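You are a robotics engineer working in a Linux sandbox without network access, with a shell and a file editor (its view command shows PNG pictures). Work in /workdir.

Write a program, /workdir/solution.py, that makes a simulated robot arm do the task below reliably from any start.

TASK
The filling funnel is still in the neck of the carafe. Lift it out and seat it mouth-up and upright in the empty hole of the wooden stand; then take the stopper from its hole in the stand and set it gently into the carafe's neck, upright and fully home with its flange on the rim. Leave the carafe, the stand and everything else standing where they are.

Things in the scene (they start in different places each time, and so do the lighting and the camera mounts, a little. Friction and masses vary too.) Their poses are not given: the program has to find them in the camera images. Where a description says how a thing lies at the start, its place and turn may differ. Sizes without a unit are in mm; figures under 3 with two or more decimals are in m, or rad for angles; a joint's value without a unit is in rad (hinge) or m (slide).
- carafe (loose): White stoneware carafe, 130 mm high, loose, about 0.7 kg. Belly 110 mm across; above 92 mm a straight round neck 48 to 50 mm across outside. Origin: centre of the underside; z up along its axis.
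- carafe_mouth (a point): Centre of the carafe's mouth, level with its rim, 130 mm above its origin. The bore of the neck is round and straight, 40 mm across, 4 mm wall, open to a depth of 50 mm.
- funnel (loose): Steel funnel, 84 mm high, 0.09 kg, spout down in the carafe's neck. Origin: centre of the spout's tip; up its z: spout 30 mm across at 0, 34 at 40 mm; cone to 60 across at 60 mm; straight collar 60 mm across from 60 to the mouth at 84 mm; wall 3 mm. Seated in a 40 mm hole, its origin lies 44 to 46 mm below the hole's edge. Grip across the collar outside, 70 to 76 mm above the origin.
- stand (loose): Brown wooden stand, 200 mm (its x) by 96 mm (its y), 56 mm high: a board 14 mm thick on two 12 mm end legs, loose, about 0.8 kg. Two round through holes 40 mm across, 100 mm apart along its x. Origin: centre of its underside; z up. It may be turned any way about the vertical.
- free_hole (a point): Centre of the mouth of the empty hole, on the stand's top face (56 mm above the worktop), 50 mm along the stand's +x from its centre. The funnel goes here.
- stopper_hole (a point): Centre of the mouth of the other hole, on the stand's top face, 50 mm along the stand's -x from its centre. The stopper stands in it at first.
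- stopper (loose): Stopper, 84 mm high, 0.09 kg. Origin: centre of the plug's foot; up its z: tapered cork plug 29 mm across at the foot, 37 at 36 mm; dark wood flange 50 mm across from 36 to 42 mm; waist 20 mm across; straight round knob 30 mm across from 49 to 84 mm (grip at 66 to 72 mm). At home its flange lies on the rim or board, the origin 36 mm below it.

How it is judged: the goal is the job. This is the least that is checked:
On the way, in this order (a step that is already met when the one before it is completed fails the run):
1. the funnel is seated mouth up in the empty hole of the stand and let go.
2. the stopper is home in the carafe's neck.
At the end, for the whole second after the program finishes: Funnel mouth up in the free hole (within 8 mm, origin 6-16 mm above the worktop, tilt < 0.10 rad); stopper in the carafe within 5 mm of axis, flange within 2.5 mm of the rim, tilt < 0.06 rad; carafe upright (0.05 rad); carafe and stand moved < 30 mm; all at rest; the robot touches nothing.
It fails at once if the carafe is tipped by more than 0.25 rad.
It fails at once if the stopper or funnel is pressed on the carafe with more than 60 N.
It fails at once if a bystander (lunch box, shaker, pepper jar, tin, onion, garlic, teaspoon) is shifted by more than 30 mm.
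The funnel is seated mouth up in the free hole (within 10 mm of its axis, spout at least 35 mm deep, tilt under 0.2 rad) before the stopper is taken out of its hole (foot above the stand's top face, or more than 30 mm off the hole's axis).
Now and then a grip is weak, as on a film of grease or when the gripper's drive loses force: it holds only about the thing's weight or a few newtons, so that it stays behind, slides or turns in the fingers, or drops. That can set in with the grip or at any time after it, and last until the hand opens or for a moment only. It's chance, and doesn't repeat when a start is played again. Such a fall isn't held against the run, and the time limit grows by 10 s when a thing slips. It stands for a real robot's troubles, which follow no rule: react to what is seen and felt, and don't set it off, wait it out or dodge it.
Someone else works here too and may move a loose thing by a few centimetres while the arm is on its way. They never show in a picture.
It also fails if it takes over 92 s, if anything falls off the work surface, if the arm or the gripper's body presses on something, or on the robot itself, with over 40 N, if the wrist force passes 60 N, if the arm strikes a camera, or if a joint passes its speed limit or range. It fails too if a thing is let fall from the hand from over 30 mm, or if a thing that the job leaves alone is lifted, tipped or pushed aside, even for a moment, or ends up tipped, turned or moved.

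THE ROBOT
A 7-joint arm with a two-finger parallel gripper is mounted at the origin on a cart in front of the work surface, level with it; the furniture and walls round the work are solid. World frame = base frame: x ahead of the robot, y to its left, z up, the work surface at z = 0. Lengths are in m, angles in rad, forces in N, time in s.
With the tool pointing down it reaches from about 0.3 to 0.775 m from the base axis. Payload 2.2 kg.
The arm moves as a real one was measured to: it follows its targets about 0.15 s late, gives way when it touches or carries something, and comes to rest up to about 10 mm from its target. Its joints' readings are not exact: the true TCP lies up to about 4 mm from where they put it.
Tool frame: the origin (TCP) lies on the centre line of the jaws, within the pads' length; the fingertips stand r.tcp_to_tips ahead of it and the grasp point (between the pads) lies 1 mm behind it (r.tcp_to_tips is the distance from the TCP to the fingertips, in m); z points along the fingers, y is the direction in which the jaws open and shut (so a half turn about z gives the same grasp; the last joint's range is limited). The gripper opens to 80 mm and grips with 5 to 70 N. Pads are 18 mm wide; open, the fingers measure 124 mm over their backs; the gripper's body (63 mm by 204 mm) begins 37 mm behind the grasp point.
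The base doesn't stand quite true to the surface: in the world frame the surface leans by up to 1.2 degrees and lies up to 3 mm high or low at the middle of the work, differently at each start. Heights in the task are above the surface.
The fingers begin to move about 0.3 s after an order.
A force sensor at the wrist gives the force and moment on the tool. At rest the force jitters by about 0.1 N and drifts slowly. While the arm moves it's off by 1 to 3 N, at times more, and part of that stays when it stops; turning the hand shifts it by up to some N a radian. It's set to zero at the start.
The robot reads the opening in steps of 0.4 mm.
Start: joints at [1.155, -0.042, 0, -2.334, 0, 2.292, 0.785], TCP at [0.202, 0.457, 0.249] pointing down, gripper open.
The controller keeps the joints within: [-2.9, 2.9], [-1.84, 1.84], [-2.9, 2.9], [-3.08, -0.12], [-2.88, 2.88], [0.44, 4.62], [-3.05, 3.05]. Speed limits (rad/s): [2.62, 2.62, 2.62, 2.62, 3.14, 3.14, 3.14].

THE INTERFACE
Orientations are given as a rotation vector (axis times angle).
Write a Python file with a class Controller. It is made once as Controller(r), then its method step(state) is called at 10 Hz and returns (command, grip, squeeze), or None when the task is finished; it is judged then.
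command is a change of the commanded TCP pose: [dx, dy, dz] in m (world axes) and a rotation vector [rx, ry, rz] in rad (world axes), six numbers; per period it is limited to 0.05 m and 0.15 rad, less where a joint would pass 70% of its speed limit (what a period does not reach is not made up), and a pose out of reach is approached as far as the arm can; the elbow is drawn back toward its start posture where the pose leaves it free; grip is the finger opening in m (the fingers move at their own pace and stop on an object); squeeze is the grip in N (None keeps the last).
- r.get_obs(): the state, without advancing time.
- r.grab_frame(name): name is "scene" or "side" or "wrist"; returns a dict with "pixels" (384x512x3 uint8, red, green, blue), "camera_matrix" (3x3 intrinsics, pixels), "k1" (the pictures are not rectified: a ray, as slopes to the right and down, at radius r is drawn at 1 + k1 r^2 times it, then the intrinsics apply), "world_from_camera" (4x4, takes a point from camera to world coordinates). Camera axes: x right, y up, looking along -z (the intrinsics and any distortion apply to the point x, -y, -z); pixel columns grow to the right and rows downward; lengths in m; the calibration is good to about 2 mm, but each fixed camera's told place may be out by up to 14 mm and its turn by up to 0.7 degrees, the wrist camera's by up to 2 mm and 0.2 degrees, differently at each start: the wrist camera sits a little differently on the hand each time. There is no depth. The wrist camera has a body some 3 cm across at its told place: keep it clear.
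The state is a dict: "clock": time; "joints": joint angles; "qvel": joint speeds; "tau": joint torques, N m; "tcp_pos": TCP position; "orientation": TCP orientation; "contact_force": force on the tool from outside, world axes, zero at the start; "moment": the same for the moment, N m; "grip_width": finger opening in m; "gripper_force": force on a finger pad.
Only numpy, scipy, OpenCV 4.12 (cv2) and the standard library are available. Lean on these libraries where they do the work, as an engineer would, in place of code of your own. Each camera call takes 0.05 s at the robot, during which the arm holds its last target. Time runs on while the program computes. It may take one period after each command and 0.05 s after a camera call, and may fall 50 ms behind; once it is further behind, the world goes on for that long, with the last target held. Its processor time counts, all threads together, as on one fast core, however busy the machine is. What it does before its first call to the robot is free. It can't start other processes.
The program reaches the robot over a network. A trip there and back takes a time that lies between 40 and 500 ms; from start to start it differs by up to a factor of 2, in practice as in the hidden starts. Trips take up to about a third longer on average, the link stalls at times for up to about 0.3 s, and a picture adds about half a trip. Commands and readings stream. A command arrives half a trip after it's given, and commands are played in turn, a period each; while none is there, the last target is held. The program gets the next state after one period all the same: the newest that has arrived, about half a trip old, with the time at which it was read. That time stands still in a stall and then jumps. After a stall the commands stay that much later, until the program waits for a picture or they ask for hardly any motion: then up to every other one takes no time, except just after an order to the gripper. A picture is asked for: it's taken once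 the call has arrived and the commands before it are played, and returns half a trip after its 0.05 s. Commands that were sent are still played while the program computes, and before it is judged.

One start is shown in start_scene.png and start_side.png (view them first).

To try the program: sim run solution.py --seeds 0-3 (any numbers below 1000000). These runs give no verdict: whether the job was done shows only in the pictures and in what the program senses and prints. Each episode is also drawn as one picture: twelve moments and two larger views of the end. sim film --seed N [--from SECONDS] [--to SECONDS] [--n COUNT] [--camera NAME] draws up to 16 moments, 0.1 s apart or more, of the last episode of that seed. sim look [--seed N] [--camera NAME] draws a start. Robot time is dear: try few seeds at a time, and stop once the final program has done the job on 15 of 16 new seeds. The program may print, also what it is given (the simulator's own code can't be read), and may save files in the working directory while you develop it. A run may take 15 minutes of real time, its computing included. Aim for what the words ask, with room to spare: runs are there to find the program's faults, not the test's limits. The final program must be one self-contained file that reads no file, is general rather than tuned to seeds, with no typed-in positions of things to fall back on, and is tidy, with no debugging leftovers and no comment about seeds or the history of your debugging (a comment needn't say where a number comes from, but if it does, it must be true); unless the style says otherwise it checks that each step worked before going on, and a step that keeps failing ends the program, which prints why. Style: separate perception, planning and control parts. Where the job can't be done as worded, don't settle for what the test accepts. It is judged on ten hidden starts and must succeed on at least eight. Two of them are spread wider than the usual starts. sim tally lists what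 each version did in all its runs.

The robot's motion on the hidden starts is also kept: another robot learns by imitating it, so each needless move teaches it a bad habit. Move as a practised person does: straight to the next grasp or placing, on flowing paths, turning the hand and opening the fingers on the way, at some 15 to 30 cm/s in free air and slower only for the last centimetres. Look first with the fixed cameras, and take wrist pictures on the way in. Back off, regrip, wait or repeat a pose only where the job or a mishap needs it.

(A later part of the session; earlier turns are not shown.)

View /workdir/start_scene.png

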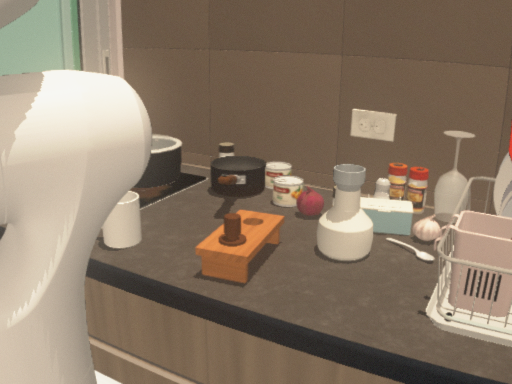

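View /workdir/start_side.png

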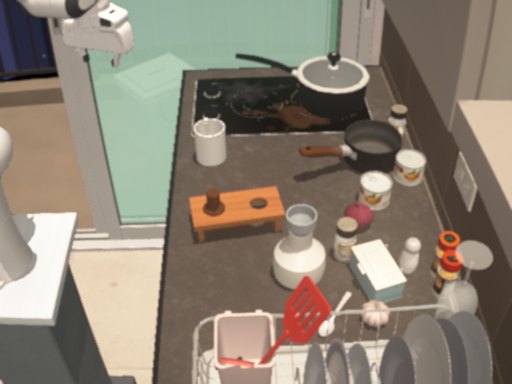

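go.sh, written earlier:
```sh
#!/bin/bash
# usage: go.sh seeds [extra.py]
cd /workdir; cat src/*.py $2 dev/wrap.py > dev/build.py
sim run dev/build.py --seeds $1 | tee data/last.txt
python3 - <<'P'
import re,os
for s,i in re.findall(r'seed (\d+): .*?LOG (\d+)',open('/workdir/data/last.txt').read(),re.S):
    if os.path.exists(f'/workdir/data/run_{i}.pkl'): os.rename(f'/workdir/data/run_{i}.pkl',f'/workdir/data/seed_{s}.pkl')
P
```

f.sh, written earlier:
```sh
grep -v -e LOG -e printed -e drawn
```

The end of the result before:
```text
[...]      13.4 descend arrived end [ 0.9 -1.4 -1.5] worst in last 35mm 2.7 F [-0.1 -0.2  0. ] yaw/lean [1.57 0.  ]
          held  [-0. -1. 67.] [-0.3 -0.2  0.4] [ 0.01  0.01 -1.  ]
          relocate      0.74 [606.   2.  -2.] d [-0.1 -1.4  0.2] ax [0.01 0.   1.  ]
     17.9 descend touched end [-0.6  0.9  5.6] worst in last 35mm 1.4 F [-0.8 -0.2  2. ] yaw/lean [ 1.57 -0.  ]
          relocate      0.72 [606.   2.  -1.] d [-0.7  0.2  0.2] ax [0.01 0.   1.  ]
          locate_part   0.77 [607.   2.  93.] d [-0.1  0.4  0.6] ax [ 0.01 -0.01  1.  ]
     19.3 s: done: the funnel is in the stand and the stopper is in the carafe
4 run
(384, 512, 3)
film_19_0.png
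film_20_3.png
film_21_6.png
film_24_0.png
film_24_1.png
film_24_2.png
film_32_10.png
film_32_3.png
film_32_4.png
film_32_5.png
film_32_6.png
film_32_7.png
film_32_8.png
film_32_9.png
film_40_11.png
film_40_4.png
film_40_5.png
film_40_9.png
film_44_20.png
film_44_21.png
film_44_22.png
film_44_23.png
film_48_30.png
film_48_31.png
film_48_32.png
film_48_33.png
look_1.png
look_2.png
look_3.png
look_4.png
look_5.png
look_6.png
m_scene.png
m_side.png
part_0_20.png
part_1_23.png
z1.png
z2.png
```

```bash
cd /workdir && cat dev/wp.py; cat > dev/z4.py <<'E'
from lib import *
s=sys.argv[1];ks=[int(k) for k in sys.argv[2:]]
d=pickle.load(open(f'data/seed_{s}.pkl','rb'))
print([(i,n,round(o['clock'],1)) for i,(n,f,o) in enumerate(d['pics'])])
ims=[cv2.resize(d['pics'][k][1]['pixels'][:,:,::-1],None,fx=1.7,fy=1.7,interpolation=cv2.INTER_CUBIC) for k in ks]
cv2.imwrite('pics/z1.png',np.vstack([np.hstack(ims[i:i+2]) for i in range(0,len(ims),2)]))
E
python3 dev/z4.py 32 4 5 6 7
```

View /workdir/pics/z1.png

```text
from lib import *
rows=[]
for s in sys.argv[1:]:
    d=pickle.load(open(f'data/seed_{s}.pkl','rb'));rows.append([f['pixels'][:,:,::-1] for n,f,o in d['pics'][3:]])
n=max(map(len,rows));cv2.imwrite('pics/z1.png',np.hstack([np.vstack(r+[r[0]*0]*(n-len(r))) for r in rows]))
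[(0, 'wrist', 0.2), (1, 'scene', 0.4), (2, 'side', 0.6), (3, 'wrist', 4.3), (4, 'wrist', 9.5), (5, 'wrist', 13.1), (6, 'wrist', 15.2), (7, 'wrist', 17.2), (8, 'wrist', 20.8), (9, 'wrist', 22.6), (10, 'wrist', 24.5), (11, 'wrist', 25.9), (12, 'wrist', 28.3), (13, 'wrist', 32.6), (14, 'wrist', 34.7), (15, 'wrist', 36.8), (16, 'wrist', 40.2), (17, 'wrist', 45.0), (18, 'wrist', 47.2)]
```

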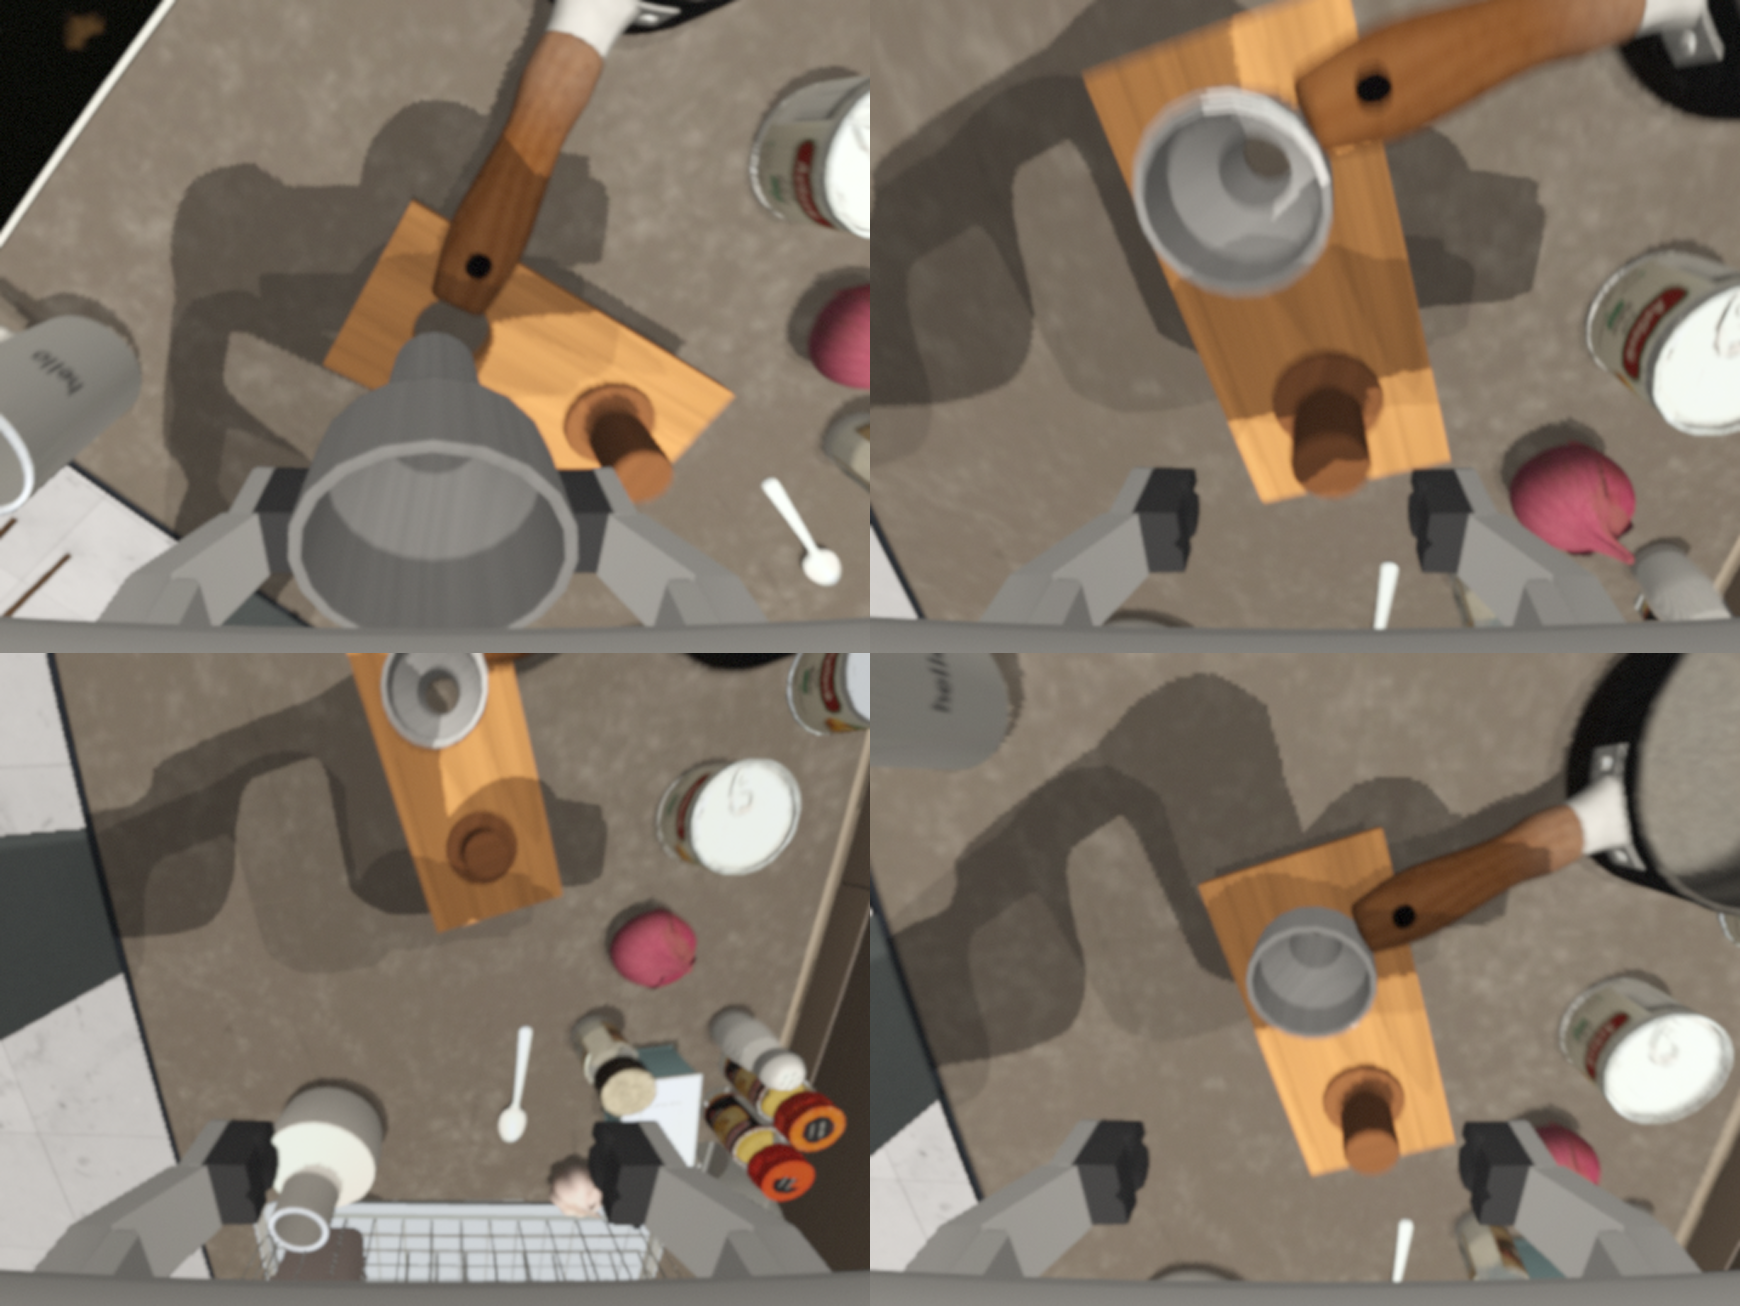

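```bash
cd /workdir && python3 - <<'E'
def edit(f,*pairs):
    s=open(f).read()
    for a,b in pairs:
        assert s.count(a)==1,(f,a,s.count(a))
        s=s.replace(a,b)
    open(f,'w').write(s)
s=open('src/d_clutter.py').read()
a=s.index('    def see_part(')
s=s[:a]+'''    def confirm(self, picture, part, screens):
        """Whether a part is seen in the socket it is believed to be in; changes no belief."""
        others = [*screens, *self.bodies(but=[part.shape])]
        fit = locate_part(picture, part.shape, self.parts[part], others, SEATED)
        return fit.support > SEEN and self.is_seated(part, self.sockets[part], fit.pose)

    def see_part(self, picture, part, screens):
        """Refine a part's pose, or else forget it; returns whether it was seen."""
        others = [*screens, *self.bodies(but=[part.shape])]
        fit = Fit(None, 0.0)
        if self.sockets[part]:
            fit = locate_part(picture, part.shape, self.parts[part], others, SEATED)
        if fit.support < SURE:
            fit = best_of([fit, locate_part(picture, part.shape, self.parts[part], others, LOOSE, 30 * MM)])
        if not self._accept(picture, part, fit):
            return False
        if part not in self.tones:
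            patch = level_shifts(10 * MM, 2 * MM) + part.grip_height * UP
            self.tones[part] = tone_at(picture, carry(fit.pose, patch))
        return True

    def find_part(self, picture, part, screens):
        """Look everywhere for a part, first in the holes; returns whether it was found."""
        others = [*screens, *self.bodies(but=[part.shape])]
        alike = likeness(picture, self.tones[part])
        seats = [raised(self.poses[holder] @ pose(mouth), -part.depth) for holder, mouth in MOUTHS]
        fits = [locate_part(picture, part.shape, seat, others, LOOSE, 6 * MM) for seat in seats]
        fit = best_of(Fit(T, support * credibility(picture, alike, part.shape, T, others)) for T, support in fits)
        if fit.support < SURE:
            fallen = search_fallen(picture, alike, part, self.poses[BOARD], others)
            if fit.support < SEEN or np.linalg.norm((fallen.pose - fit.pose)[:2, 3]) > 15 * MM:
                fit = best_of([fit, fallen])
        return self._accept(picture, part, fit)

    def _accept(self, picture, part, fit):
        if fit.support < SEEN:
            self.put(part)
            return False
        # One picture tells the range poorly, so a pose may be slid along the line of sight into a socket.
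        sight = carry(fit.pose, part.grip_height * UP) - picture.eye
        for socket in (part.origin, part.home):
            slide = np.clip((self.seat(socket) - fit.pose)[2, 3] / sight[2], -0.035, 0.035)
            T = pose(slide * sight) @ fit.pose
            if self.is_seated(part, socket, T):
                self.put(part, socket, T)
                return True
        self.put(part, None, fit.pose)
        return True
'''
open('src/d_clutter.py','w').write(s)
edit('src/d_clutter.py',
('''        self.tones = {}
''','''        self.tones = {}  # colour of each part, once it has been seen from close by
        self.bumps = []  # (place of the hand, level direction) of obstacles that were felt
'''),
('''    def see_holder(''','''    def note_bump(self, hand, push):
        """Remember an obstacle: on the side the push came from, or else under one of the fingers."""
        level = push * [1, 1, 0]
        self.bumps.append((hand[:3, 3], unit(level) if np.linalg.norm(level) > 2.5 else hand[:3, 1]))

    def see_holder('''))
edit('src/e_plan.py',
('''    turning = ~leaving & ((points[:, 2] >= steep) | (np.linalg.norm(points[:, :2] - b[:2], axis=1) > MM))
''','''    turning = ~leaving & ((points[:, 2] >= steep) | (np.linalg.norm(points[:, :2] - b[:2], axis=1) > MM))
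    turning[-min(20, len(points) // 4):] = False  # a turning hand would smear the picture taken on arrival
'''),
('''    """Cost of the hand's nearness, at this pose, to the known things and the clutter."""''','''    """Cost of the hand's nearness, at this pose, to the known things, the clutter and what was felt."""'''),
('''    return (2 * ramp(body_gap, 15 * MM, 0) + ramp(finger_gap, 6 * MM, 0) + (exposure * scene.doubt(body)).mean()
            + 4 * scene.doubt(carry(hand, finger_probes(opening, 8 * MM))).mean())
''','''    clutter = (exposure * scene.doubt(body)).mean() + 4 * scene.doubt(carry(hand, finger_probes(opening, 8 * MM))).mean()
    felt = sum(ramp(abs(hand[:3, 1] @ side), 0.5, 0.95) for place, side in scene.bumps
               if np.linalg.norm((place - hand[:3, 3])[:2]) < 15 * MM)
    return 2 * ramp(body_gap, 15 * MM, 0) + ramp(finger_gap, 6 * MM, 0) + clutter + felt
'''),
('''    """Cost of leaving the usual yaw and of turning from the present pose."""
    yaw = hand_angles(hand)[0]
    return 0.3 * abs(yaw - USUAL_YAW) + 0.05 * abs(yaw - hand_angles(present)[0])
''','''    """Cost of leaving the usual yaw and of turning from the present pose, which is dear on a short way."""
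    yaw, short = hand_angles(hand)[0], np.linalg.norm((hand - present)[:2, 3]) < 0.12
    return 0.3 * abs(yaw - USUAL_YAW) + (0.35 if short else 0.05) * abs(yaw - hand_angles(present)[0])
'''),
('''def seating_choices(part, held, scene, present, shunned):
    """Yaws at which to seat the held part, best first; those near the shunned ones come last."""''','''def seating_choices(part, held, scene, present):
    """Yaws at which to seat the held part, best first."""'''),
('''            costs[yaw] = (crowding(hand, part.width + RELEASE_GAP, scene) + yaw_cost(hand, present)
                          + sum(ramp(abs(yaw - bad), 0.7, 0.2) for bad in shunned))
''','''            costs[yaw] = crowding(hand, part.width + RELEASE_GAP, scene) + yaw_cost(hand, present)
'''),
("present, clear, look_height, shunned):","present, clear, look_height):"),
("seating_choices(part, held, scene, present, shunned):\n        goal","seating_choices(part, held, scene, present):\n        goal"))
edit('src/f_ctrl.py',
("        self.trim, self.trimming = np.zeros(6), False\n","        self.trim, self.trimming = np.zeros(6), False\n        self.push = np.zeros(3)  # force felt in the last descent, less the sensor's offset\n"),
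("            push = self.force - np.median(forces[-9:], axis=0)\n","            push = self.push = self.force - np.median(forces[-9:], axis=0)\n"),
("    def holds(self, width):","    def settle(self):\n        yield from self.wait(lambda: np.abs(self.state[\"qvel\"]).max() < 0.02, 0.6)\n\n    def holds(self, width):"))
s=open('src/g_task.py').read()
a=s.index('    def check_seated');b=s.index('    def pick(')
s=s[:a]+'''    def look(self, judge):
        """Whether judge(picture, screens) accepts a wrist picture; a second is taken at rest if need be."""
        picture, _, screens = self.cameras.wrist()
        if judge(picture, screens):
            return True
        yield from self.arm.settle()
        picture, _, screens = self.cameras.wrist()
        return judge(picture, screens)

'''+s[b:]
a=s.index('    def withdraw');b=s.index('    def search(')
s=s[:a]+'''    def inspect(self):
        """Look from above where the last part was let go, and check that it sits as it should."""
        arm, scene, part = self.arm, self.scene, self.unchecked
        above = raised(self.let_go_at, 0.06)
        yield from self.travel(plan_transit(arm.reference, above, self.clear, 0.0, end_speed=0.0), arm.opening)

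        def seated(picture, screens):
            scene.put(part, part.home)
            scene.see_holder(picture, part.home[0], screens)
            return scene.see_part(picture, part, screens) and scene.is_home(part)

        if not (yield from self.look(seated)):
            self.report(f"the {part.name} is not seated")
        self.unchecked = None

'''+s[b:]
open('src/g_task.py','w').write(s)
edit('src/g_task.py',
('''        self.clear = 0.0        # height to rise to before moving sideways
        self.last_seen = None   # where to start looking if the part in work goes missing
        self.unchecked = None   # a part that has been let go but not yet seen at its home
''','''        self.clear = 0.0        # height to rise to before moving sideways
        self.let_go_at = None   # pose of the hand when it last lost or released a part
        self.unchecked = None   # a part that has been let go but not yet seen at its home
'''),
('''            if all(map(self.scene.is_home, PARTS)) and self.unchecked:
                yield from self.withdraw()
''','''            # The funnel is normally checked in passing, in the picture taken above the stopper.
            if self.unchecked and (held is None or self.scene.is_home(THE_STOPPER)):
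                yield from self.inspect()
'''),
('''        self.last_seen = expected[:3, 3]
''',''),
('''        picture, _, screens = self.cameras.wrist()
        if socket:
            scene.see_holder(picture, socket[0], screens)
        if not self.check_seated(picture, screens):
            return None
        if not scene.see_part(picture, part, screens):
            self.report(f"the {part.name} is not where it was")
            return None
''','''        def ready(picture, screens):
            scene.put(part, socket, expected)
            if socket:
                scene.see_holder(picture, socket[0], screens)
            if self.unchecked and scene.confirm(picture, self.unchecked, screens):
                self.unchecked = None
            return scene.see_part(picture, part, screens) and not self.unchecked

        if not (yield from self.look(ready)):
            self.report(f"the {(self.unchecked or part).name} is not seen where it should be")
            return None
'''),
('''            self.report(f"the hand met something on its way to the {part.name}")
''','''            self.report(f"the hand met something on its way to the {part.name}")
            scene.note_bump(grasp, arm.push)
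'''),
("        shunned, look_height = [], part.depth + 42 * MM\n","        look_height = part.depth + 42 * MM\n"),
("self.clear, look_height, shunned)","self.clear, look_height)"),
("                        shunned.append(yaw)\n","                        scene.note_bump(goal, arm.push)\n"),
("        self.last_seen = self.arm.hand[:3, 3]\n","        self.let_go_at = self.arm.reference\n"),
("lookouts(self.last_seen, scene)","lookouts(arm.reference[:3, 3], scene)"))
E
grep -n "let_go_at" src/g_task.py
```

```text
19:        self.let_go_at = None   # pose of the hand when it last lost or released a part
201:        self.let_go_at = self.arm.reference
207:        above = raised(self.let_go_at, 0.06)
```

```bash
cd /workdir && cat > dev/z5.py <<'E'
from lib import *
d=pickle.load(open(f'data/seed_32.pkl','rb'));sh=pose((d['err'],0,0))
P=[Picture({**f,'world_from_camera':f['world_from_camera']@(sh if n=='wrist' else np.eye(4))}) for n,f,o in d['pics']]
sc=Scene(P[1:3]);view=lambda k:(P[k],placed(hand_model(d['pics'][k][2]['grip_width']),P[k].pose@inverse(d['mount']@sh)))
part=THE_FUNNEL
p,scr=view(3);sc.see_holder(p,CARAFE,scr);sc.see_part(p,part,scr)
for k in (6,14,18):
    sc.put(part);p,scr=view(k);sc.see_holder(p,BOARD,scr);print(k,sc.find_part(p,part,scr),sc.is_home(part),(inverse(sc.seat(part.home))@sc.parts[part])[:3,2:].T*1e3)
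for k in (7,15):
    sc.put(part,part.home);p,scr=view(k);sc.see_holder(p,BOARD,scr);print(k,sc.confirm(p,part,scr),sc.see_part(p,part,scr),sc.is_home(part),(inverse(sc.seat(part.home))@sc.parts[part])[:3,2:].T*1e3)
E
python3 dev/z5.py; cp data/seed_32.pkl data/drops/a32.pkl; dev/go.sh 32 | sh dev/f.sh
```

```text
6 True False [[-53.8 -26.2 998.2]
 [  0.5   6.3   6.4]]
14 True True [[-28.1  24.9 999.3]
 [  2.7   0.8   0. ]]
18 True True [[-34.  -42.  998.5]
 [  3.    1.2   0. ]]
7 False True True [[-14.5  31.  999.4]
 [ -0.2   1.1   0. ]]
15 False True True [[-33.4  69.5 997. ]
 [  3.   -2.8  -0. ]]
seed 32: ran (26.5 s, 2.13 s of it while the program computed)
  peaks (forces smoothed over 0.04 s; joint_speed as a share of its limit): {'wrist_N': 9.2, 'joint_speed': 0.36}
          relocate      0.81 [ 562. -159.    1.] d [  1.6 -13.2   0.7] ax [-0.01  0.    1.  ]
          locate_part   0.82 [ 561. -160.   86.] d [-0.1 -0.6 -0.1] ax [-0.01  0.01  1.  ]
      5.7 descend arrived end [-0.5  1.2 -3.2] worst in last 35mm 2.9 F [ 0.  -0.1  0.1] yaw/lean [1.57 0.  ]
          held  [ 1.  0. 69.] [ 2.2 -0.  -2.2] [ 0.   -0.01 -1.  ]
          relocate      0.73 [687. 178.   4.] d [ -3.  -12.3   4.4] ax [0. 0. 1.]
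     10.7 descend blocked end [-2.4 -2.2 21.9] worst in last 35mm 2.3 F [-6.1 -3.2  5. ] yaw/lean [0.82 0.  ]
          held  [ 1.  0. 69.] [0.1 0.  0. ] [-0.   -0.01 -1.  ]
     10.9 s: the funnel does not go in
          held  [ 1.  0. 69.] [-0.1  0.  -0. ] [ 0.   -0.01 -1.  ]
          relocate      0.56 [686. 174.   5.] d [-1.3 -3.9  0.2] ax [0. 0. 1.]
     11.8 s: the funnel or its seat has shifted
          held  [ 1.  0. 69.] [ 0. -0. -0.] [ 0.   -0.01 -1.  ]
          relocate      0.67 [686. 178.   5.] d [0.2 3.2 0.2] ax [0. 0. 1.]
     14.6 descend touched end [-0.6 -1.3  6. ] worst in last 35mm 1.6 F [-3.  -1.3  2. ] yaw/lean [0.97 0.  ]
          relocate      0.53 [686. 174.   5.] d [ 0.3 -3.2 -0.2] ax [0. 0. 1.]
          locate_part   0.35 [671. 224.  15.] d [ 0.3 -0.9 -0.4] ax [-0.  0.  1.]
          locate_part   0.79 [702. 127.  25.] d [ 0.5 -3.1  0.1] ax [-0.01  0.    1.  ]
          relocate      0.67 [685. 176.   5.] d [-0.6 -1.1 -0.2] ax [0. 0. 1.]
          locate_part   0.68 [672. 226.  15.] d [ 1.6  1.5 -0.5] ax [-0.03 -0.02  1.  ]
          locate_part   0.97 [702. 129.  25.] d [1.  0.3 0.4] ax [-0.01 -0.    1.  ]
     18.7 descend arrived end [-0.9 -1.   5.7] worst in last 35mm 1.8 F [ 0.6  0.3 -0.3] yaw/lean [0.97 0.  ]
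          held  [-0.  1. 65.] [ 0.3 -0.3 -1.2] [ 0.01 -0.01 -1.  ]
          relocate      0.76 [ 560. -160.    1.] d [-2.  -0.9  0.2] ax [-0.01  0.    1.  ]
     23.6 descend touched end [0.3 1.2 7. ] worst in last 35mm 1.1 F [-0.7  1.3  2.5] yaw/lean [ 1.57 -0.  ]
          relocate      0.57 [ 560. -161.    1.] d [ 0.4 -0.6  0.2] ax [-0.01  0.    1.  ]
          locate_part   0.72 [ 559. -160.   96.] d [-0.   0.1  0.4] ax [-0.01  0.    1.  ]
          locate_part   0.84 [ 559. -158.   98.] d [-0.3  1.9  2.6] ax [-0.01 -0.02  1.  ]
     25.0 s: done: the funnel is in the stand and the stopper is in the carafe
1 run
```

```bash
cd /workdir && python3 dev/trace.py 32 9.5 13.2; python3 dev/z4.py 32 6 7 8 9
```

View /workdir/pics/z1.png

```text
9.61 [671.7 225.2 143.5] e [ 3.7 16.7 24.4] [  4. -12.] trim [ 0.2 -0.7  0. ] [1. 1.] F [-0.2  0.2 -1.2] w 59.3/0 30N 
9.71 [671.7 225.2 133.4] e [ 4.1 16.6 35. ] [  6. -15.] trim [ 0.  -0.7  0. ] [1. 1.] F [-0.3  0.3  0.1] w 59.3/0 30N 
9.81 [671.7 225.2 127.4] e [ 2.6 13.3 36.8] [  4. -11.] trim [-0.  -0.7  0. ] [1. 2.] F [-0.1 -0.2 -0.1] w 59.3/0 30N 
9.90 [671.7 225.2 121.6] e [ 1.   7.1 36.2] [ 1. -6.] trim [-0.  -0.7  0. ] [1. 2.] F [-1.6  1.4  0.1] w 59.3/0 30N 
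10.00 [671.7 225.2 115.7] e [ 0.1  0.3 32.7] [-1. -1.] trim [-0.  -0.7  0. ] [1. 1.] F [-0.5 -1.1 -0.1] w 59.3/0 30N 
10.11 [671.7 225.2 109.9] e [-0.8 -2.6 25.9] [-2.  3.] trim [ 0.1 -0.4  0. ] [2. 1.] F [-0.6  0.2 -0.4] w 59.3/0 30N 
10.20 [671.7 225.2 104.1] e [-1.4 -2.3 22. ] [-3.  5.] trim [ 0.3 -0.1  0. ] [2. 0.] F [-0.5  0.3 -0.7] w 59.3/0 30N 
10.31 [671.7 225.2  98.4] e [-1.3 -2.  20.3] [-2.  4.] trim [0.4 0.1 0. ] [ 2. -0.] F [-0.4 -0.3 -0.6] w 59.3/0 30N 
10.39 [671.7 225.2  93.9] e [-1.1 -2.  21. ] [-2.  3.] trim [0.5 0.3 0. ] [ 2. -0.] F [-0.3  0.1 -1.3] w 59.3/0 30N 
10.50 [671.7 225.2  90.9] e [-0.9 -1.9 19.5] [-2.  2.] trim [0.6 0.5 0. ] [ 3. -0.] F [ 0.1 -0.9 -0.7] w 59.3/0 30N 
10.60 [671.7 225.2  88.9] e [-1.1 -1.8 16.4] [-2.  2.] trim [0.7 0.7 0. ] [ 3. -1.] F [-5.5 -3.1  4. ] w 59.3/0 30N 
10.71 [671.7 225.2 108.5] e [-2.4 -2.2 -6. ] [-3.  6.] trim [1.  0.9 0. ] [ 3. -1.] F [-6.1 -3.2  5. ] w 59.3/0 30N 0.04
11.04 [671.7 225.2 117.7] e [ -3.   -2.6 -29.6] [-4.  7.] trim [1.  0.9 0. ] [ 3. -1.] F [-3.7 -2.2  2.3] w 59.3/0 30N 
11.13 [671.7 225.2 132.9] e [ -3.   -2.6 -44.9] [-4.  7.] trim [1.  0.9 0. ] [ 3. -1.] F [-4.  -2.4  0.8] w 59.3/0 30N 
11.23 [671.7 225.2 151.5] e [ -3.   -2.6 -63.5] [-4.  7.] trim [1.  0.9 0. ] [ 3. -1.] F [-3.5 -2.4  0.7] w 59.3/0 30N 
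11.35 [671.7 225.2 164.6] e [ -3.1  -2.6 -71.6] [-4.  8.] trim [1.  0.9 0. ] [ 3. -1.] F [-2.7 -2.3 -3.7] w 59.3/0 30N 
11.44 [671.9 225.3 171.6] e [ -3.   -2.5 -65.9] [-4.  9.] trim [1.  0.9 0. ] [ 3. -1.] F [ 0.4 -1.4 -1.7] w 59.3/0 30N 
11.55 [671.5 224.4 173.2] e [ -0.4  -0.6 -47.6] [-1.  0.] trim [1.  0.9 0. ] [ 3. -1.] F [ 1.2  1.2 -1.3] w 59.3/0 30N 0.27
12.19 [670.2 221.1 171.7] e [ 0.5  3.  -2. ] [-1.  3.] trim [1.  0.9 0. ] [ 3. -1.] F [-0.3  0.2 -0.5] w 59.3/0 30N 
12.28 [670.1 222.9 165.4] e [0.7 1.2 4.4] [-1.  3.] trim [1.  0.9 0. ] [ 3. -1.] F [-0.2 -0.2 -0.6] w 59.3/0 30N 0.26
12.93 [670.  224.1 153.8] e [-1.4  3.4 17.5] [-8. -1.] trim [1.2 0.2 0. ] [ 4. -1.] F [ 0.1  0.4 -0.7] w 59.3/0 30N 
13.03 [670.  224.1 141.5] e [-1.6  3.7 29.9] [-8. -1.] trim [ 1.4 -0.4  0. ] [ 5. -1.] F [ 0.   0.  -0.7] w 59.3/0 30N 
13.12 [670.  224.1 132.8] e [-1.5  2.9 38.1] [-8. -1.] trim [ 1.6 -0.8  0. ] [ 6. -1.] F [-0.2  0.1 -0.4] w 59.3/0 30N 
[(0, 'wrist', 0.2), (1, 'scene', 0.4), (2, 'side', 0.6), (3, 'wrist', 4.3), (4, 'wrist', 9.4), (5, 'wrist', 10.9), (6, 'wrist', 11.8), (7, 'wrist', 12.5), (8, 'wrist', 16.4), (9, 'wrist', 17.2), (10, 'wrist', 22.2), (11, 'wrist', 25.0)]
```

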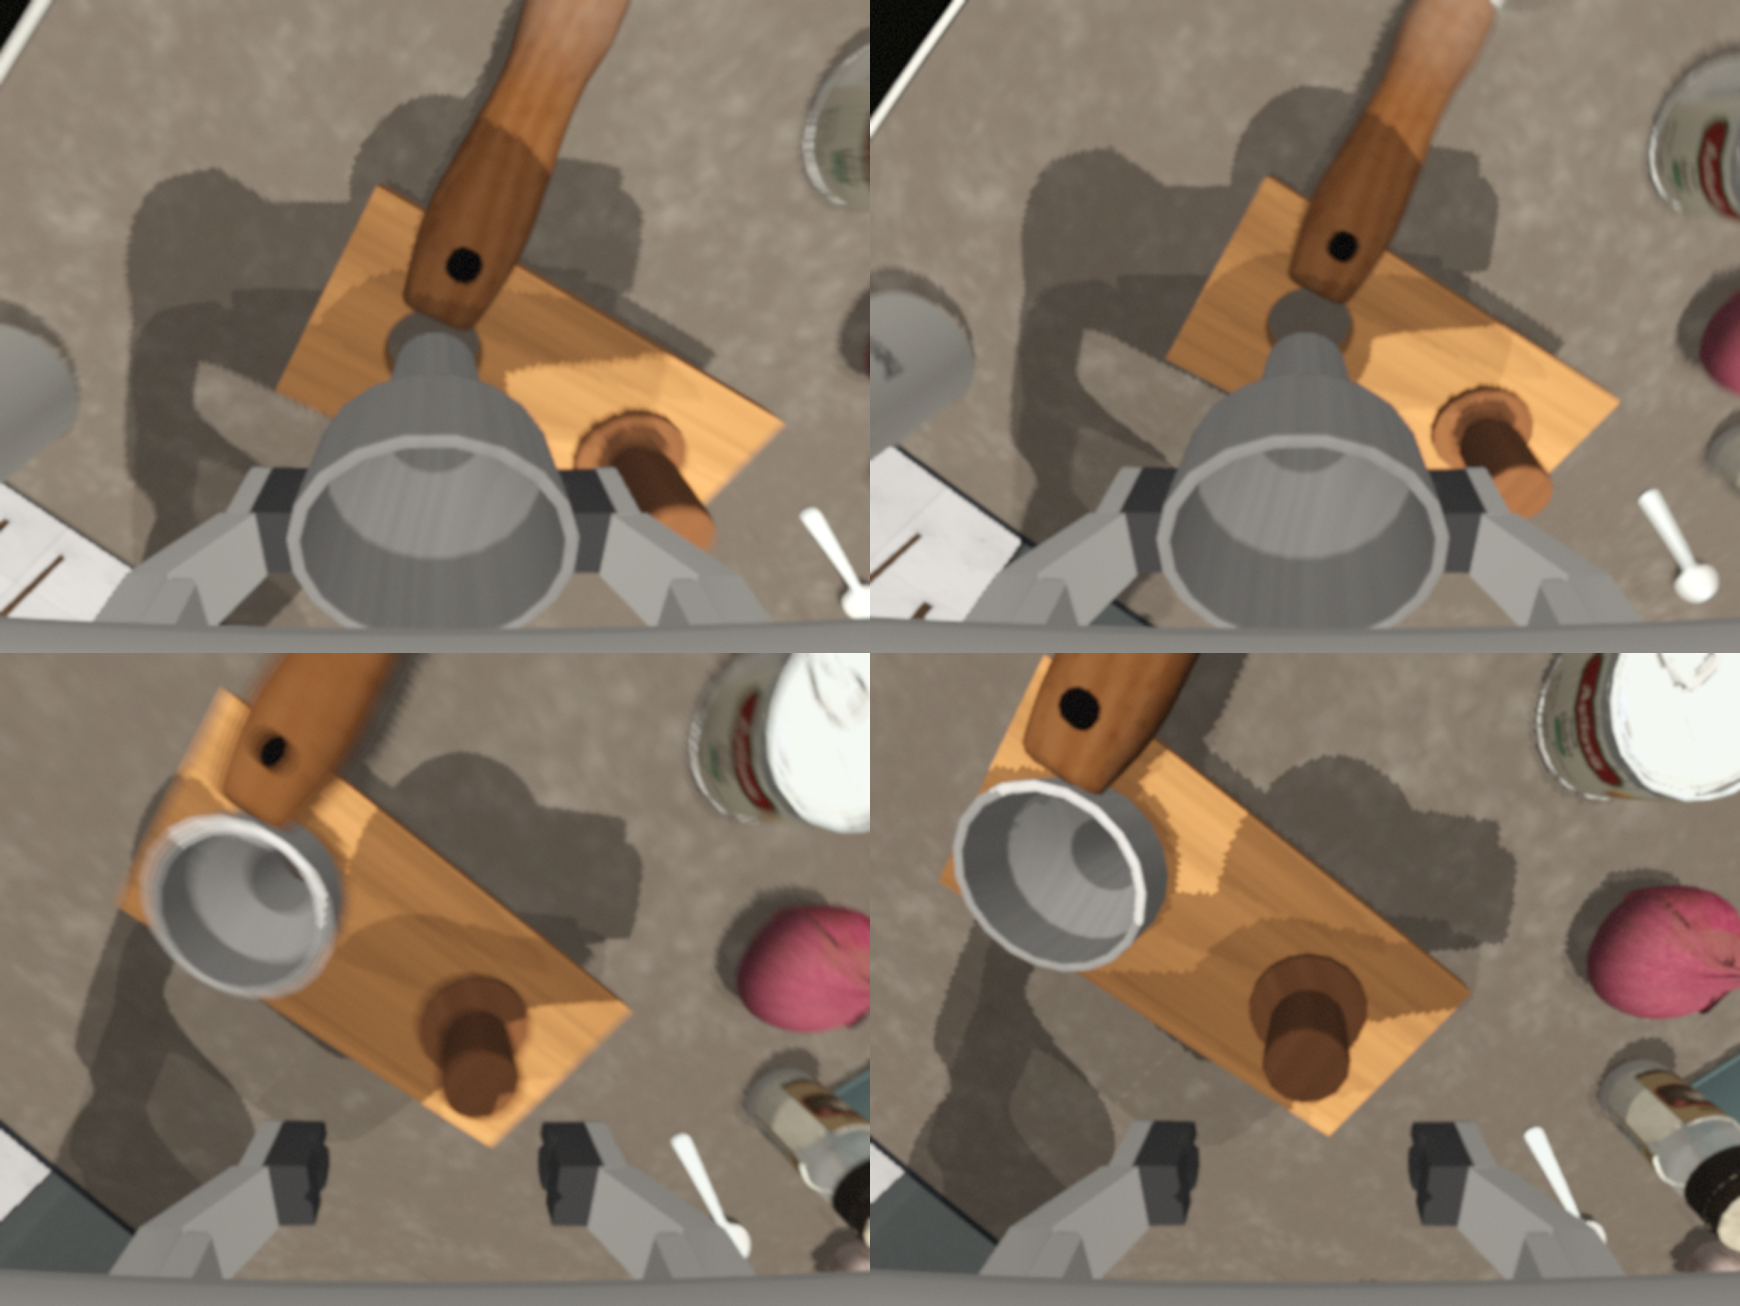

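```bash
cd /workdir && cat > dev/ed.py <<'E'
def edit(f,*pairs):
    s=open(f).read()
    for a,b in pairs:
        assert s.count(a)==1,(f,a,s.count(a))
        s=s.replace(a,b)
    open(f,'w').write(s)
E
PYTHONPATH=dev python3 - <<'E'
from ed import edit
edit('src/e_plan.py',
('''    leaving = (np.linalg.norm(points[:, :2] - a[:2], axis=1) < MM) & (points[:, 2] < clear)
    turning = ~leaving & ((points[:, 2] >= steep) | (np.linalg.norm(points[:, :2] - b[:2], axis=1) > MM))
''','''    rising = np.arange(len(points)) <= points[:, 2].argmax()
    leaving = rising & (points[:, 2] < clear)
    turning = ~leaving & (rising | (points[:, 2] >= steep))
'''),
('''    share = np.cumsum(turning) / max(turning.sum(), 1)
''','''    share = np.cumsum(turning) / turning.sum() if turning.any() else np.linspace(0, 1, len(points))
'''))
edit('src/f_ctrl.py',
("        self.push = np.zeros(3)  # force felt in the last descent, less the sensor's offset\n","        self.pushed = np.zeros(3)  # level direction in which the last obstacle pushed the hand, if it did\n"),
("            push = self.push = self.force - np.median(forces[-9:], axis=0)\n","            push = self.force - np.median(forces[-9:], axis=0)\n"),
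('''                outcome = "blocked"
''','''                outcome = "blocked"
                self.pushed = unit(push * [1, 1, 0]) * (np.hypot(*push[:2]) > 2.5)
'''))
edit('src/d_clutter.py',
('''    def note_bump(self, hand, push):''','''    def note_bump(self, hand, pushed):'''),
('''        level = push * [1, 1, 0]
        self.bumps.append((hand[:3, 3], unit(level) if np.linalg.norm(level) > 2.5 else hand[:3, 1]))
''','''        self.bumps.append((hand[:3, 3], pushed if pushed.any() else hand[:3, 1]))
'''))
edit('src/g_task.py',
("scene.note_bump(grasp, arm.push)","scene.note_bump(grasp, arm.pushed)"),
("scene.note_bump(goal, arm.push)","scene.note_bump(goal, arm.pushed)"),
("        look_height = part.depth + 42 * MM\n","        look_height, aside = part.depth + 42 * MM, np.zeros(3)\n"),
("            goal = seating_pose(held, scene.seat(part.home), yaw)\n","            goal = pose(aside) @ seating_pose(held, scene.seat(part.home), yaw)\n"),
('''does not go in")
''','''does not go in")
                    aside = 1.5 * MM * arm.pushed
'''))
E
cat > dev/z6.py <<'E'
from lib import *
for a,b,args in ((hand_pose((.6,.2,.1),.82),hand_pose((.6,.2,.172),.97),(.15,.235)),(hand_pose((.6,.2,.1),.82),hand_pose((.6,.2,.172),1.6),(.15,.235)),(hand_pose((.6,.2,.085),.82),hand_pose((.6,.1,.149),1.2),(.113,.154)),(hand_pose((.6,.2,.16),1.57),hand_pose((.6,.2,.22),1.57),(.19,0)),(hand_pose((.6,.2,.16),1.57),hand_pose((.6,.2,.16),1.57),(0,0)),(hand_pose((.5,.2,.31),1.57),hand_pose((.6,.1,.11),2.5,.6),(0,.245,.17))):
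    p=plan_transit(a,b,*args);print(len(p),np.abs(difference(p[-1],b)).max().round(4));print(np.array([np.r_[T[1:3,3]*1e3,hand_angles(T)[0]*100] for T in p]).T.round())
E
python3 dev/z6.py
```

```text
7 0.0
[[200. 200. 200. 200. 200. 200. 200.]
 [102. 110. 122. 139. 155. 166. 172.]
 [ 82.  84.  88.  94.  97.  97.  97.]]
18 0.0
[[200. 200. 200. 200. 200. 200. 200. 200. 200. 200. 200. 200. 200. 200. 200. 200. 200. 200.]
 [103. 111. 123. 136. 148. 163. 180. 193. 204. 215. 225. 233. 232. 223. 208. 191. 179. 172.]
 [ 82.  82.  82.  82.  82.  84.  93. 103. 112. 122. 131. 138. 142. 149. 157. 160. 160. 160.]]
11 0.0
[[200. 200. 200. 199. 191. 178. 160. 138. 119. 106. 100.]
 [ 88.  97. 110. 125. 140. 149. 154. 154. 153. 152. 149.]
 [ 82.  82.  82.  84.  89.  97. 107. 117. 120. 120. 120.]]
6 0.0
[[200. 200. 200. 200. 200. 200.]
 [163. 171. 185. 201. 213. 220.]
 [157. 157. 157. 157. 157. 157.]]
2 0.0
[[200. 200.]
 [161. 160.]
 [157. 157.]]
19 0.0
[[198. 192. 182. 168. 153. 141. 131. 123. 116. 111. 108. 105. 102. 101. 100. 100. 100. 100. 100.]
 [311. 311. 312. 312. 312. 311. 306. 297. 286. 273. 259. 243. 224. 199. 172. 148. 129. 117. 110.]
 [157. 158. 160. 166. 174. 182. 190. 198. 206. 214. 222. 231. 239. 247. 250. 250. 250. 250. 250.]]
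```

```bash
cd /workdir && mkdir -p data/looks && for s in $(seq 300 359); do for c in scene side; do f=$(sim look --seed $s --camera $c | sed 's/picture: //'); mv $f data/looks/${s}_$c.png; done; done; cat > dev/z7.py <<'E'
from lib import *
D=[pickle.load(open(f'data/start_{s}.pkl','rb')) for s in range(16)]
nom={}
for n in('scene','side'):
    Ts=np.array([d[n]['world_from_camera'] for d in D]);R=Rotation.from_matrix(Ts[:,:3,:3])
    print(n,Ts[:,:3,3].mean(0)*1e3,Ts[:,:3,3].std(0)*1e3,np.degrees((R*R.mean().inv()).as_rotvec().std(0)),np.std([d[n]['camera_matrix'][0][0] for d in D]))
    nom[n]={**D[0][n],'world_from_camera':pose(Ts[:,:3,3].mean(0),R.mean().as_rotvec())}
_fuse=fuse
def fuse(p,f,h):
    r=_fuse(p,f,h);LOG.append('(%.2f %.2f>%.2f)'%(f[0].support,f[1].support,r.support));return r
exec(open('src/c_find.py').read().split('def survey_carafe')[1].join(['def survey_carafe','']))
ims={}
for s in range(300,360):
    vs=[Picture({**nom[n],'pixels':cv2.imread(f'data/looks/{s}_{n}.png')[:,:,::-1]}) for n in nom];LOG=[]
    c=survey_carafe(vs);LOG.append('|');st=survey_stand(vs)
    print(s,c.pose[:2,3]*1e3,st.pose[:2,3]*1e3,'%.2f %.2f'%(c.support,st.support),*LOG)
    ims[s]=np.hstack([draw(v,placed(CARAFE_WITH_FUNNEL,c.pose)+placed(STAND_WITH_STOPPER,st.pose),z=1)[100:340,60:460] for v in vs])
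pickle.dump(ims,open('data/ims.pkl','wb'))
E
python3 dev/z7.py
```

```text
scene [-185.4 -333.5  404.4] [14.2 11.6 17.2] [1.4 1.2 0.9] 0.0
side [ 563.6 -919.7  959.3] [16.2 15.1 14.8] [1.2 1.3 0.9] 0.0
300 [ 534.8 -151.4] [478.9  91.9] 0.72 0.55 (0.95 0.49>0.72) | (0.49 0.30>0.40) (0.51 0.58>0.55) (0.43 0.31>0.37) (0.47 0.33>0.40)
301 [ 624.1 -120.1] [564.4 312.2] 0.72 0.73 (0.79 0.65>0.72) (0.36 0.35>0.36) (0.36 0.35>0.35) (0.27 0.37>0.32) (0.10 0.18>0.14) (0.34 0.37>0.35) | (0.82 0.64>0.73) (0.56 0.38>0.47)
302 [ 504. -135.] [559.4  99.7] 0.71 0.61 (0.81 0.62>0.71) (0.27 0.39>0.33) (0.30 0.33>0.31) (0.11 0.18>0.14) (0.32 0.35>0.34) (0.47 0.25>0.36) | (0.36 0.46>0.41) (0.61 0.62>0.61)
303 [ 525.8 -114.1] [531.6  49.6] 0.75 0.76 (0.89 0.61>0.75) | (0.90 0.62>0.76) (0.62 0.35>0.49)
304 [513.6 255.9] [565.7   6.1] 0.78 0.75 (0.82 0.73>0.78) | (0.79 0.70>0.75) (0.57 0.34>0.46)
305 [544.8 308.3] [640.6 -72.1] 0.83 0.80 (0.90 0.77>0.83) | (0.48 0.36>0.42) (0.86 0.73>0.80)
306 [526.8 -38. ] [522.8 156.5] 0.78 0.78 (0.87 0.69>0.78) | (0.51 0.51>0.51) (0.83 0.73>0.78)
307 [624.4   3.8] [493.7 213.6] 0.69 0.73 (0.59 0.79>0.69) (0.45 0.35>0.40) (0.34 0.36>0.35) (0.14 0.22>0.18) (0.35 0.43>0.39) (0.36 0.24>0.30) | (0.71 0.74>0.73) (0.48 0.59>0.47)
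308 [652.4 178.1] [603.2 -78.3] 0.88 0.74 (0.94 0.83>0.88) | (0.48 0.33>0.41) (0.80 0.69>0.74)
309 [549.6 -90.2] [507.4 177.9] 0.69 0.80 (0.69 0.69>0.69) (0.36 0.36>0.36) (0.32 0.39>0.35) (0.30 0.32>0.31) (0.13 0.17>0.15) (0.45 0.35>0.40) | (0.88 0.71>0.80) (0.49 0.45>0.47)
310 [478.3 -68.5] [604.  268.8] 0.76 0.48 (0.76 0.75>0.76) | (0.50 0.46>0.48) (0.42 0.32>0.37) (0.48 0.15>0.31) (0.37 0.22>0.30)
311 [585.2 102.8] [ 622.3 -112.9] 0.58 0.53 (0.34 0.82>0.58) (0.34 0.37>0.35) (0.32 0.33>0.32) (0.28 0.30>0.29) (0.53 0.20>0.36) (0.42 0.37>0.39) | (0.45 0.62>0.53) (0.54 0.41>0.47) (0.51 0.34>0.43) (0.49 0.31>0.40)
312 [573.7  92.3] [ 562.7 -134.2] 0.69 0.74 (0.73 0.64>0.69) (0.36 0.45>0.40) (0.54 0.33>0.44) (0.41 0.35>0.38) (0.42 0.41>0.42) (0.37 0.12>0.25) | (0.45 0.29>0.37) (0.83 0.66>0.74)
313 [ 527.5 -133.7] [515.3  77.2] 0.81 0.66 (0.95 0.68>0.81) | (0.61 0.71>0.66) (0.36 0.33>0.35)
314 [557.   52.6] [614.2 281.5] 0.84 0.76 (0.92 0.77>0.84) | (0.48 0.39>0.44) (0.89 0.63>0.76)
315 [ 476.9 -130.9] [581.7 135. ] 0.74 0.80 (0.72 0.76>0.74) | (0.44 0.41>0.42) (0.93 0.67>0.80)
316 [453.9 130.5] [572.5 -29.9] 0.81 0.74 (0.78 0.85>0.81) | (0.48 0.28>0.38) (0.82 0.66>0.74)
317 [632.1 -39.4] [538.1 242.7] 0.76 0.70 (0.72 0.80>0.76) | (0.42 0.32>0.37) (0.76 0.65>0.70)
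318 [590.6 257.3] [632.7 -89.3] 0.73 0.80 (0.75 0.71>0.73) | (0.43 0.34>0.38) (0.90 0.69>0.80)
319 [457. -36.] [517.9 223.6] 0.85 0.84 (0.83 0.87>0.85) | (0.90 0.78>0.84) (0.52 0.53>0.53)
320 [547.7  -0.3] [492.7 142.3] 0.73 0.75 (0.85 0.61>0.73) | (0.51 0.41>0.46) (0.87 0.63>0.75)
321 [577.7 -79. ] [585.8 120.6] 0.76 0.76 (0.79 0.74>0.76) | (0.43 0.39>0.41) (0.73 0.79>0.76)
322 [627.9 -88.2] [573.8 221.4] 0.67 0.64 (0.58 0.77>0.67) (0.30 0.43>0.36) (0.13 0.37>0.25) (0.44 0.34>0.39) (0.14 0.27>0.20) (0.39 0.29>0.34) | (0.76 0.58>0.64) (0.47 0.42>0.45)
323 [ 477.1 -170. ] [537.2 154.6] 0.56 0.64 (0.42 0.70>0.56) (0.31 0.32>0.32) (0.29 0.31>0.30) (0.37 0.25>0.31) (0.32 0.31>0.31) (0.45 0.35>0.40) | (0.56 0.72>0.64) (0.52 0.47>0.49)
324 [ 565.3 -143.8] [624.4 291. ] 0.59 0.70 (0.58 0.60>0.59) (0.38 0.40>0.39) (0.36 0.33>0.35) (0.33 0.27>0.30) (0.34 0.41>0.38) (0.35 0.31>0.33) | (0.54 0.48>0.51) (0.64 0.76>0.70)
325 [489.1 -78.9] [715.   73.8] 0.86 0.73 (0.86 0.85>0.86) | (0.45 0.45>0.45) (0.68 0.78>0.73)
326 [594.  270.1] [636.6   1.6] 0.54 0.66 (0.46 0.63>0.54) (0.33 0.51>0.42) (0.61 0.40>0.50) (0.43 0.38>0.40) (0.33 0.39>0.36) (0.43 0.37>0.40) | (0.76 0.66>0.66) (0.46 0.36>0.41)
327 [587.5  69.9] [625.8 -85.1] 0.86 0.60 (0.92 0.79>0.86) | (0.40 0.30>0.35) (0.51 0.69>0.60)
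328 [549.3  89.8] [513.8 -99.7] 0.83 0.88 (0.93 0.73>0.83) | (0.93 0.84>0.88) (0.54 0.44>0.49)
329 [ 612.4 -143.3] [532.1 187.6] 0.73 0.74 (0.83 0.63>0.73) | (0.78 0.71>0.74) (0.42 0.41>0.42)
330 [644.4  71.4] [508.3 -48. ] 0.79 0.87 (0.79 0.78>0.79) | (0.93 0.81>0.87) (0.52 0.42>0.47)
331 [ 631.  -137.9] [563.2  56.8] 0.76 0.72 (0.79 0.74>0.76) | (0.80 0.63>0.72) (0.42 0.37>0.39)
332 [ 513.7 -174.6] [516.7  95.2] 0.76 0.77 (0.88 0.63>0.76) | (0.88 0.65>0.77) (0.46 0.48>0.47)
333 [585.7 -60.5] [591.7 283.4] 0.84 0.57 (0.86 0.81>0.84) | (0.51 0.28>0.40) (0.51 0.63>0.57)
334 [ 662.5 -147.9] [618.2 127.1] 0.63 0.60 (0.64 0.63>0.63) (0.29 0.31>0.30) (0.35 0.34>0.34) (0.29 0.35>0.32) (0.42 0.28>0.35) (0.31 0.38>0.34) | (0.48 0.43>0.45) (0.55 0.64>0.60)
335 [ 641.8 -124.1] [596.1 221.8] 0.80 0.77 (0.84 0.76>0.80) | (0.51 0.35>0.43) (0.87 0.67>0.77)
336 [ 646.9 -122.8] [536.3 128.7] 0.64 0.64 (0.68 0.60>0.64) (0.41 0.48>0.44) (0.32 0.24>0.28) (0.41 0.27>0.34) (0.50 0.35>0.43) (0.24 0.28>0.26) | (0.67 0.61>0.64) (0.53 0.36>0.44)
337 [582.2 -48.7] [590.1 179.5] 0.82 0.69 (0.89 0.75>0.82) | (0.37 0.46>0.42) (0.77 0.61>0.69)
338 [580.7 202.5] [559.8  56.5] 0.77 0.74 (0.82 0.73>0.77) | (0.86 0.62>0.74) (0.54 0.38>0.46)
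339 [560.3   7.8] [578.5 299. ] 0.83 0.61 (0.90 0.76>0.83) | (0.40 0.39>0.39) (0.62 0.60>0.61)
340 [618.4 282.1] [591.9 -37. ] 0.63 0.62 (0.48 0.81>0.63) (0.31 0.47>0.39) (0.43 0.32>0.38) (0.37 0.33>0.35) (0.35 0.45>0.40) (0.36 0.33>0.35) | (0.45 0.43>0.44) (0.57 0.69>0.62)
341 [664.  158.3] [542.8  18. ] 0.77 0.75 (0.73 0.81>0.77) | (0.86 0.64>0.75) (0.50 0.35>0.42)
342 [651.6  57.5] [ 574.  -104.5] 0.66 0.69 (0.49 0.84>0.66) (0.33 0.36>0.35) (0.35 0.42>0.38) (0.33 0.27>0.30) (0.37 0.11>0.24) (0.33 0.38>0.36) | (0.43 0.34>0.38) (0.61 0.76>0.69)
343 [600.4 234. ] [560.4 -50.7] 0.77 0.83 (0.72 0.82>0.77) | (0.91 0.74>0.83) (0.61 0.47>0.54)
344 [493.9 264.7] [497.3 -54.3] 0.64 0.80 (0.42 0.86>0.64) (0.27 0.45>0.36) (0.32 0.30>0.31) (0.32 0.28>0.30) (0.43 0.37>0.40) (0.39 0.24>0.32) | (0.41 0.49>0.45) (0.78 0.83>0.80)
345 [ 659.2 -120.5] [632.4 211.9] 0.74 0.56 (0.83 0.64>0.74) | (0.36 0.52>0.44) (0.41 0.71>0.56)
346 [658.3 152.4] [538.3 -92.4] 0.73 0.73 (0.66 0.81>0.73) | (0.72 0.73>0.73) (0.56 0.42>0.49)
347 [711.7 103.1] [ 603.9 -132.5] 0.84 0.80 (0.88 0.80>0.84) | (0.43 0.39>0.41) (0.85 0.74>0.80)
348 [486.1 -43.2] [629.6 194.2] 0.89 0.72 (0.93 0.86>0.89) | (0.80 0.65>0.72) (0.51 0.28>0.39)
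349 [577.9 155.5] [518.5  -9.8] 0.83 0.72 (0.83 0.82>0.83) | (0.56 0.29>0.42) (0.78 0.66>0.72)
350 [549.5 -63.2] [507.2 241.2] 0.84 0.65 (0.90 0.78>0.84) | (0.46 0.28>0.37) (0.68 0.62>0.65)
351 [654.6 131. ] [501.7 -90.3] 0.76 0.84 (0.74 0.79>0.76) | (0.58 0.48>0.53) (0.89 0.82>0.84)
352 [635.6  11.2] [504.  283.1] 0.86 0.71 (0.95 0.77>0.86) | (0.52 0.34>0.43) (0.88 0.54>0.71)
353 [657.5  49.5] [ 521.8 -120.5] 0.85 0.81 (0.84 0.85>0.85) | (0.53 0.43>0.48) (0.89 0.73>0.81)
354 [600.7 -27.4] [517.6 228. ] 0.68 0.70 (0.59 0.77>0.68) (0.33 0.38>0.35) (0.43 0.39>0.41) (0.39 0.31>0.35) (0.43 0.42>0.43) (0.35 0.29>0.32) | (0.51 0.45>0.48) (0.78 0.62>0.70)
355 [ 537.7 -175.9] [460.7 243.4] 0.70 0.87 (0.85 0.54>0.70) (0.45 0.43>0.44) (0.35 0.27>0.31) (0.35 0.36>0.36) (0.48 0.35>0.42) (0.12 0.37>0.24) | (0.92 0.82>0.87) (0.56 0.54>0.55)
356 [632.5 142.9] [604.3 -50.4] 0.69 0.81 (0.54 0.85>0.69) (0.32 0.42>0.37) (0.40 0.26>0.33) (0.30 0.33>0.31) (0.29 0.41>0.35) (0.33 0.42>0.38) | (0.49 0.37>0.43) (0.88 0.73>0.81)
357 [594. 153.] [582.6 -71.7] 0.78 0.86 (0.76 0.79>0.78) | (0.92 0.80>0.86) (0.54 0.46>0.50)
358 [552.1 207.8] [615.3 -22. ] 0.88 0.81 (0.90 0.85>0.88) | (0.83 0.79>0.81) (0.51 0.40>0.45)
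359 [ 500.5 -127.1] [529.2 207.5] 0.78 0.79 (0.85 0.72>0.78) | (0.87 0.71>0.79) (0.58 0.48>0.53)
```

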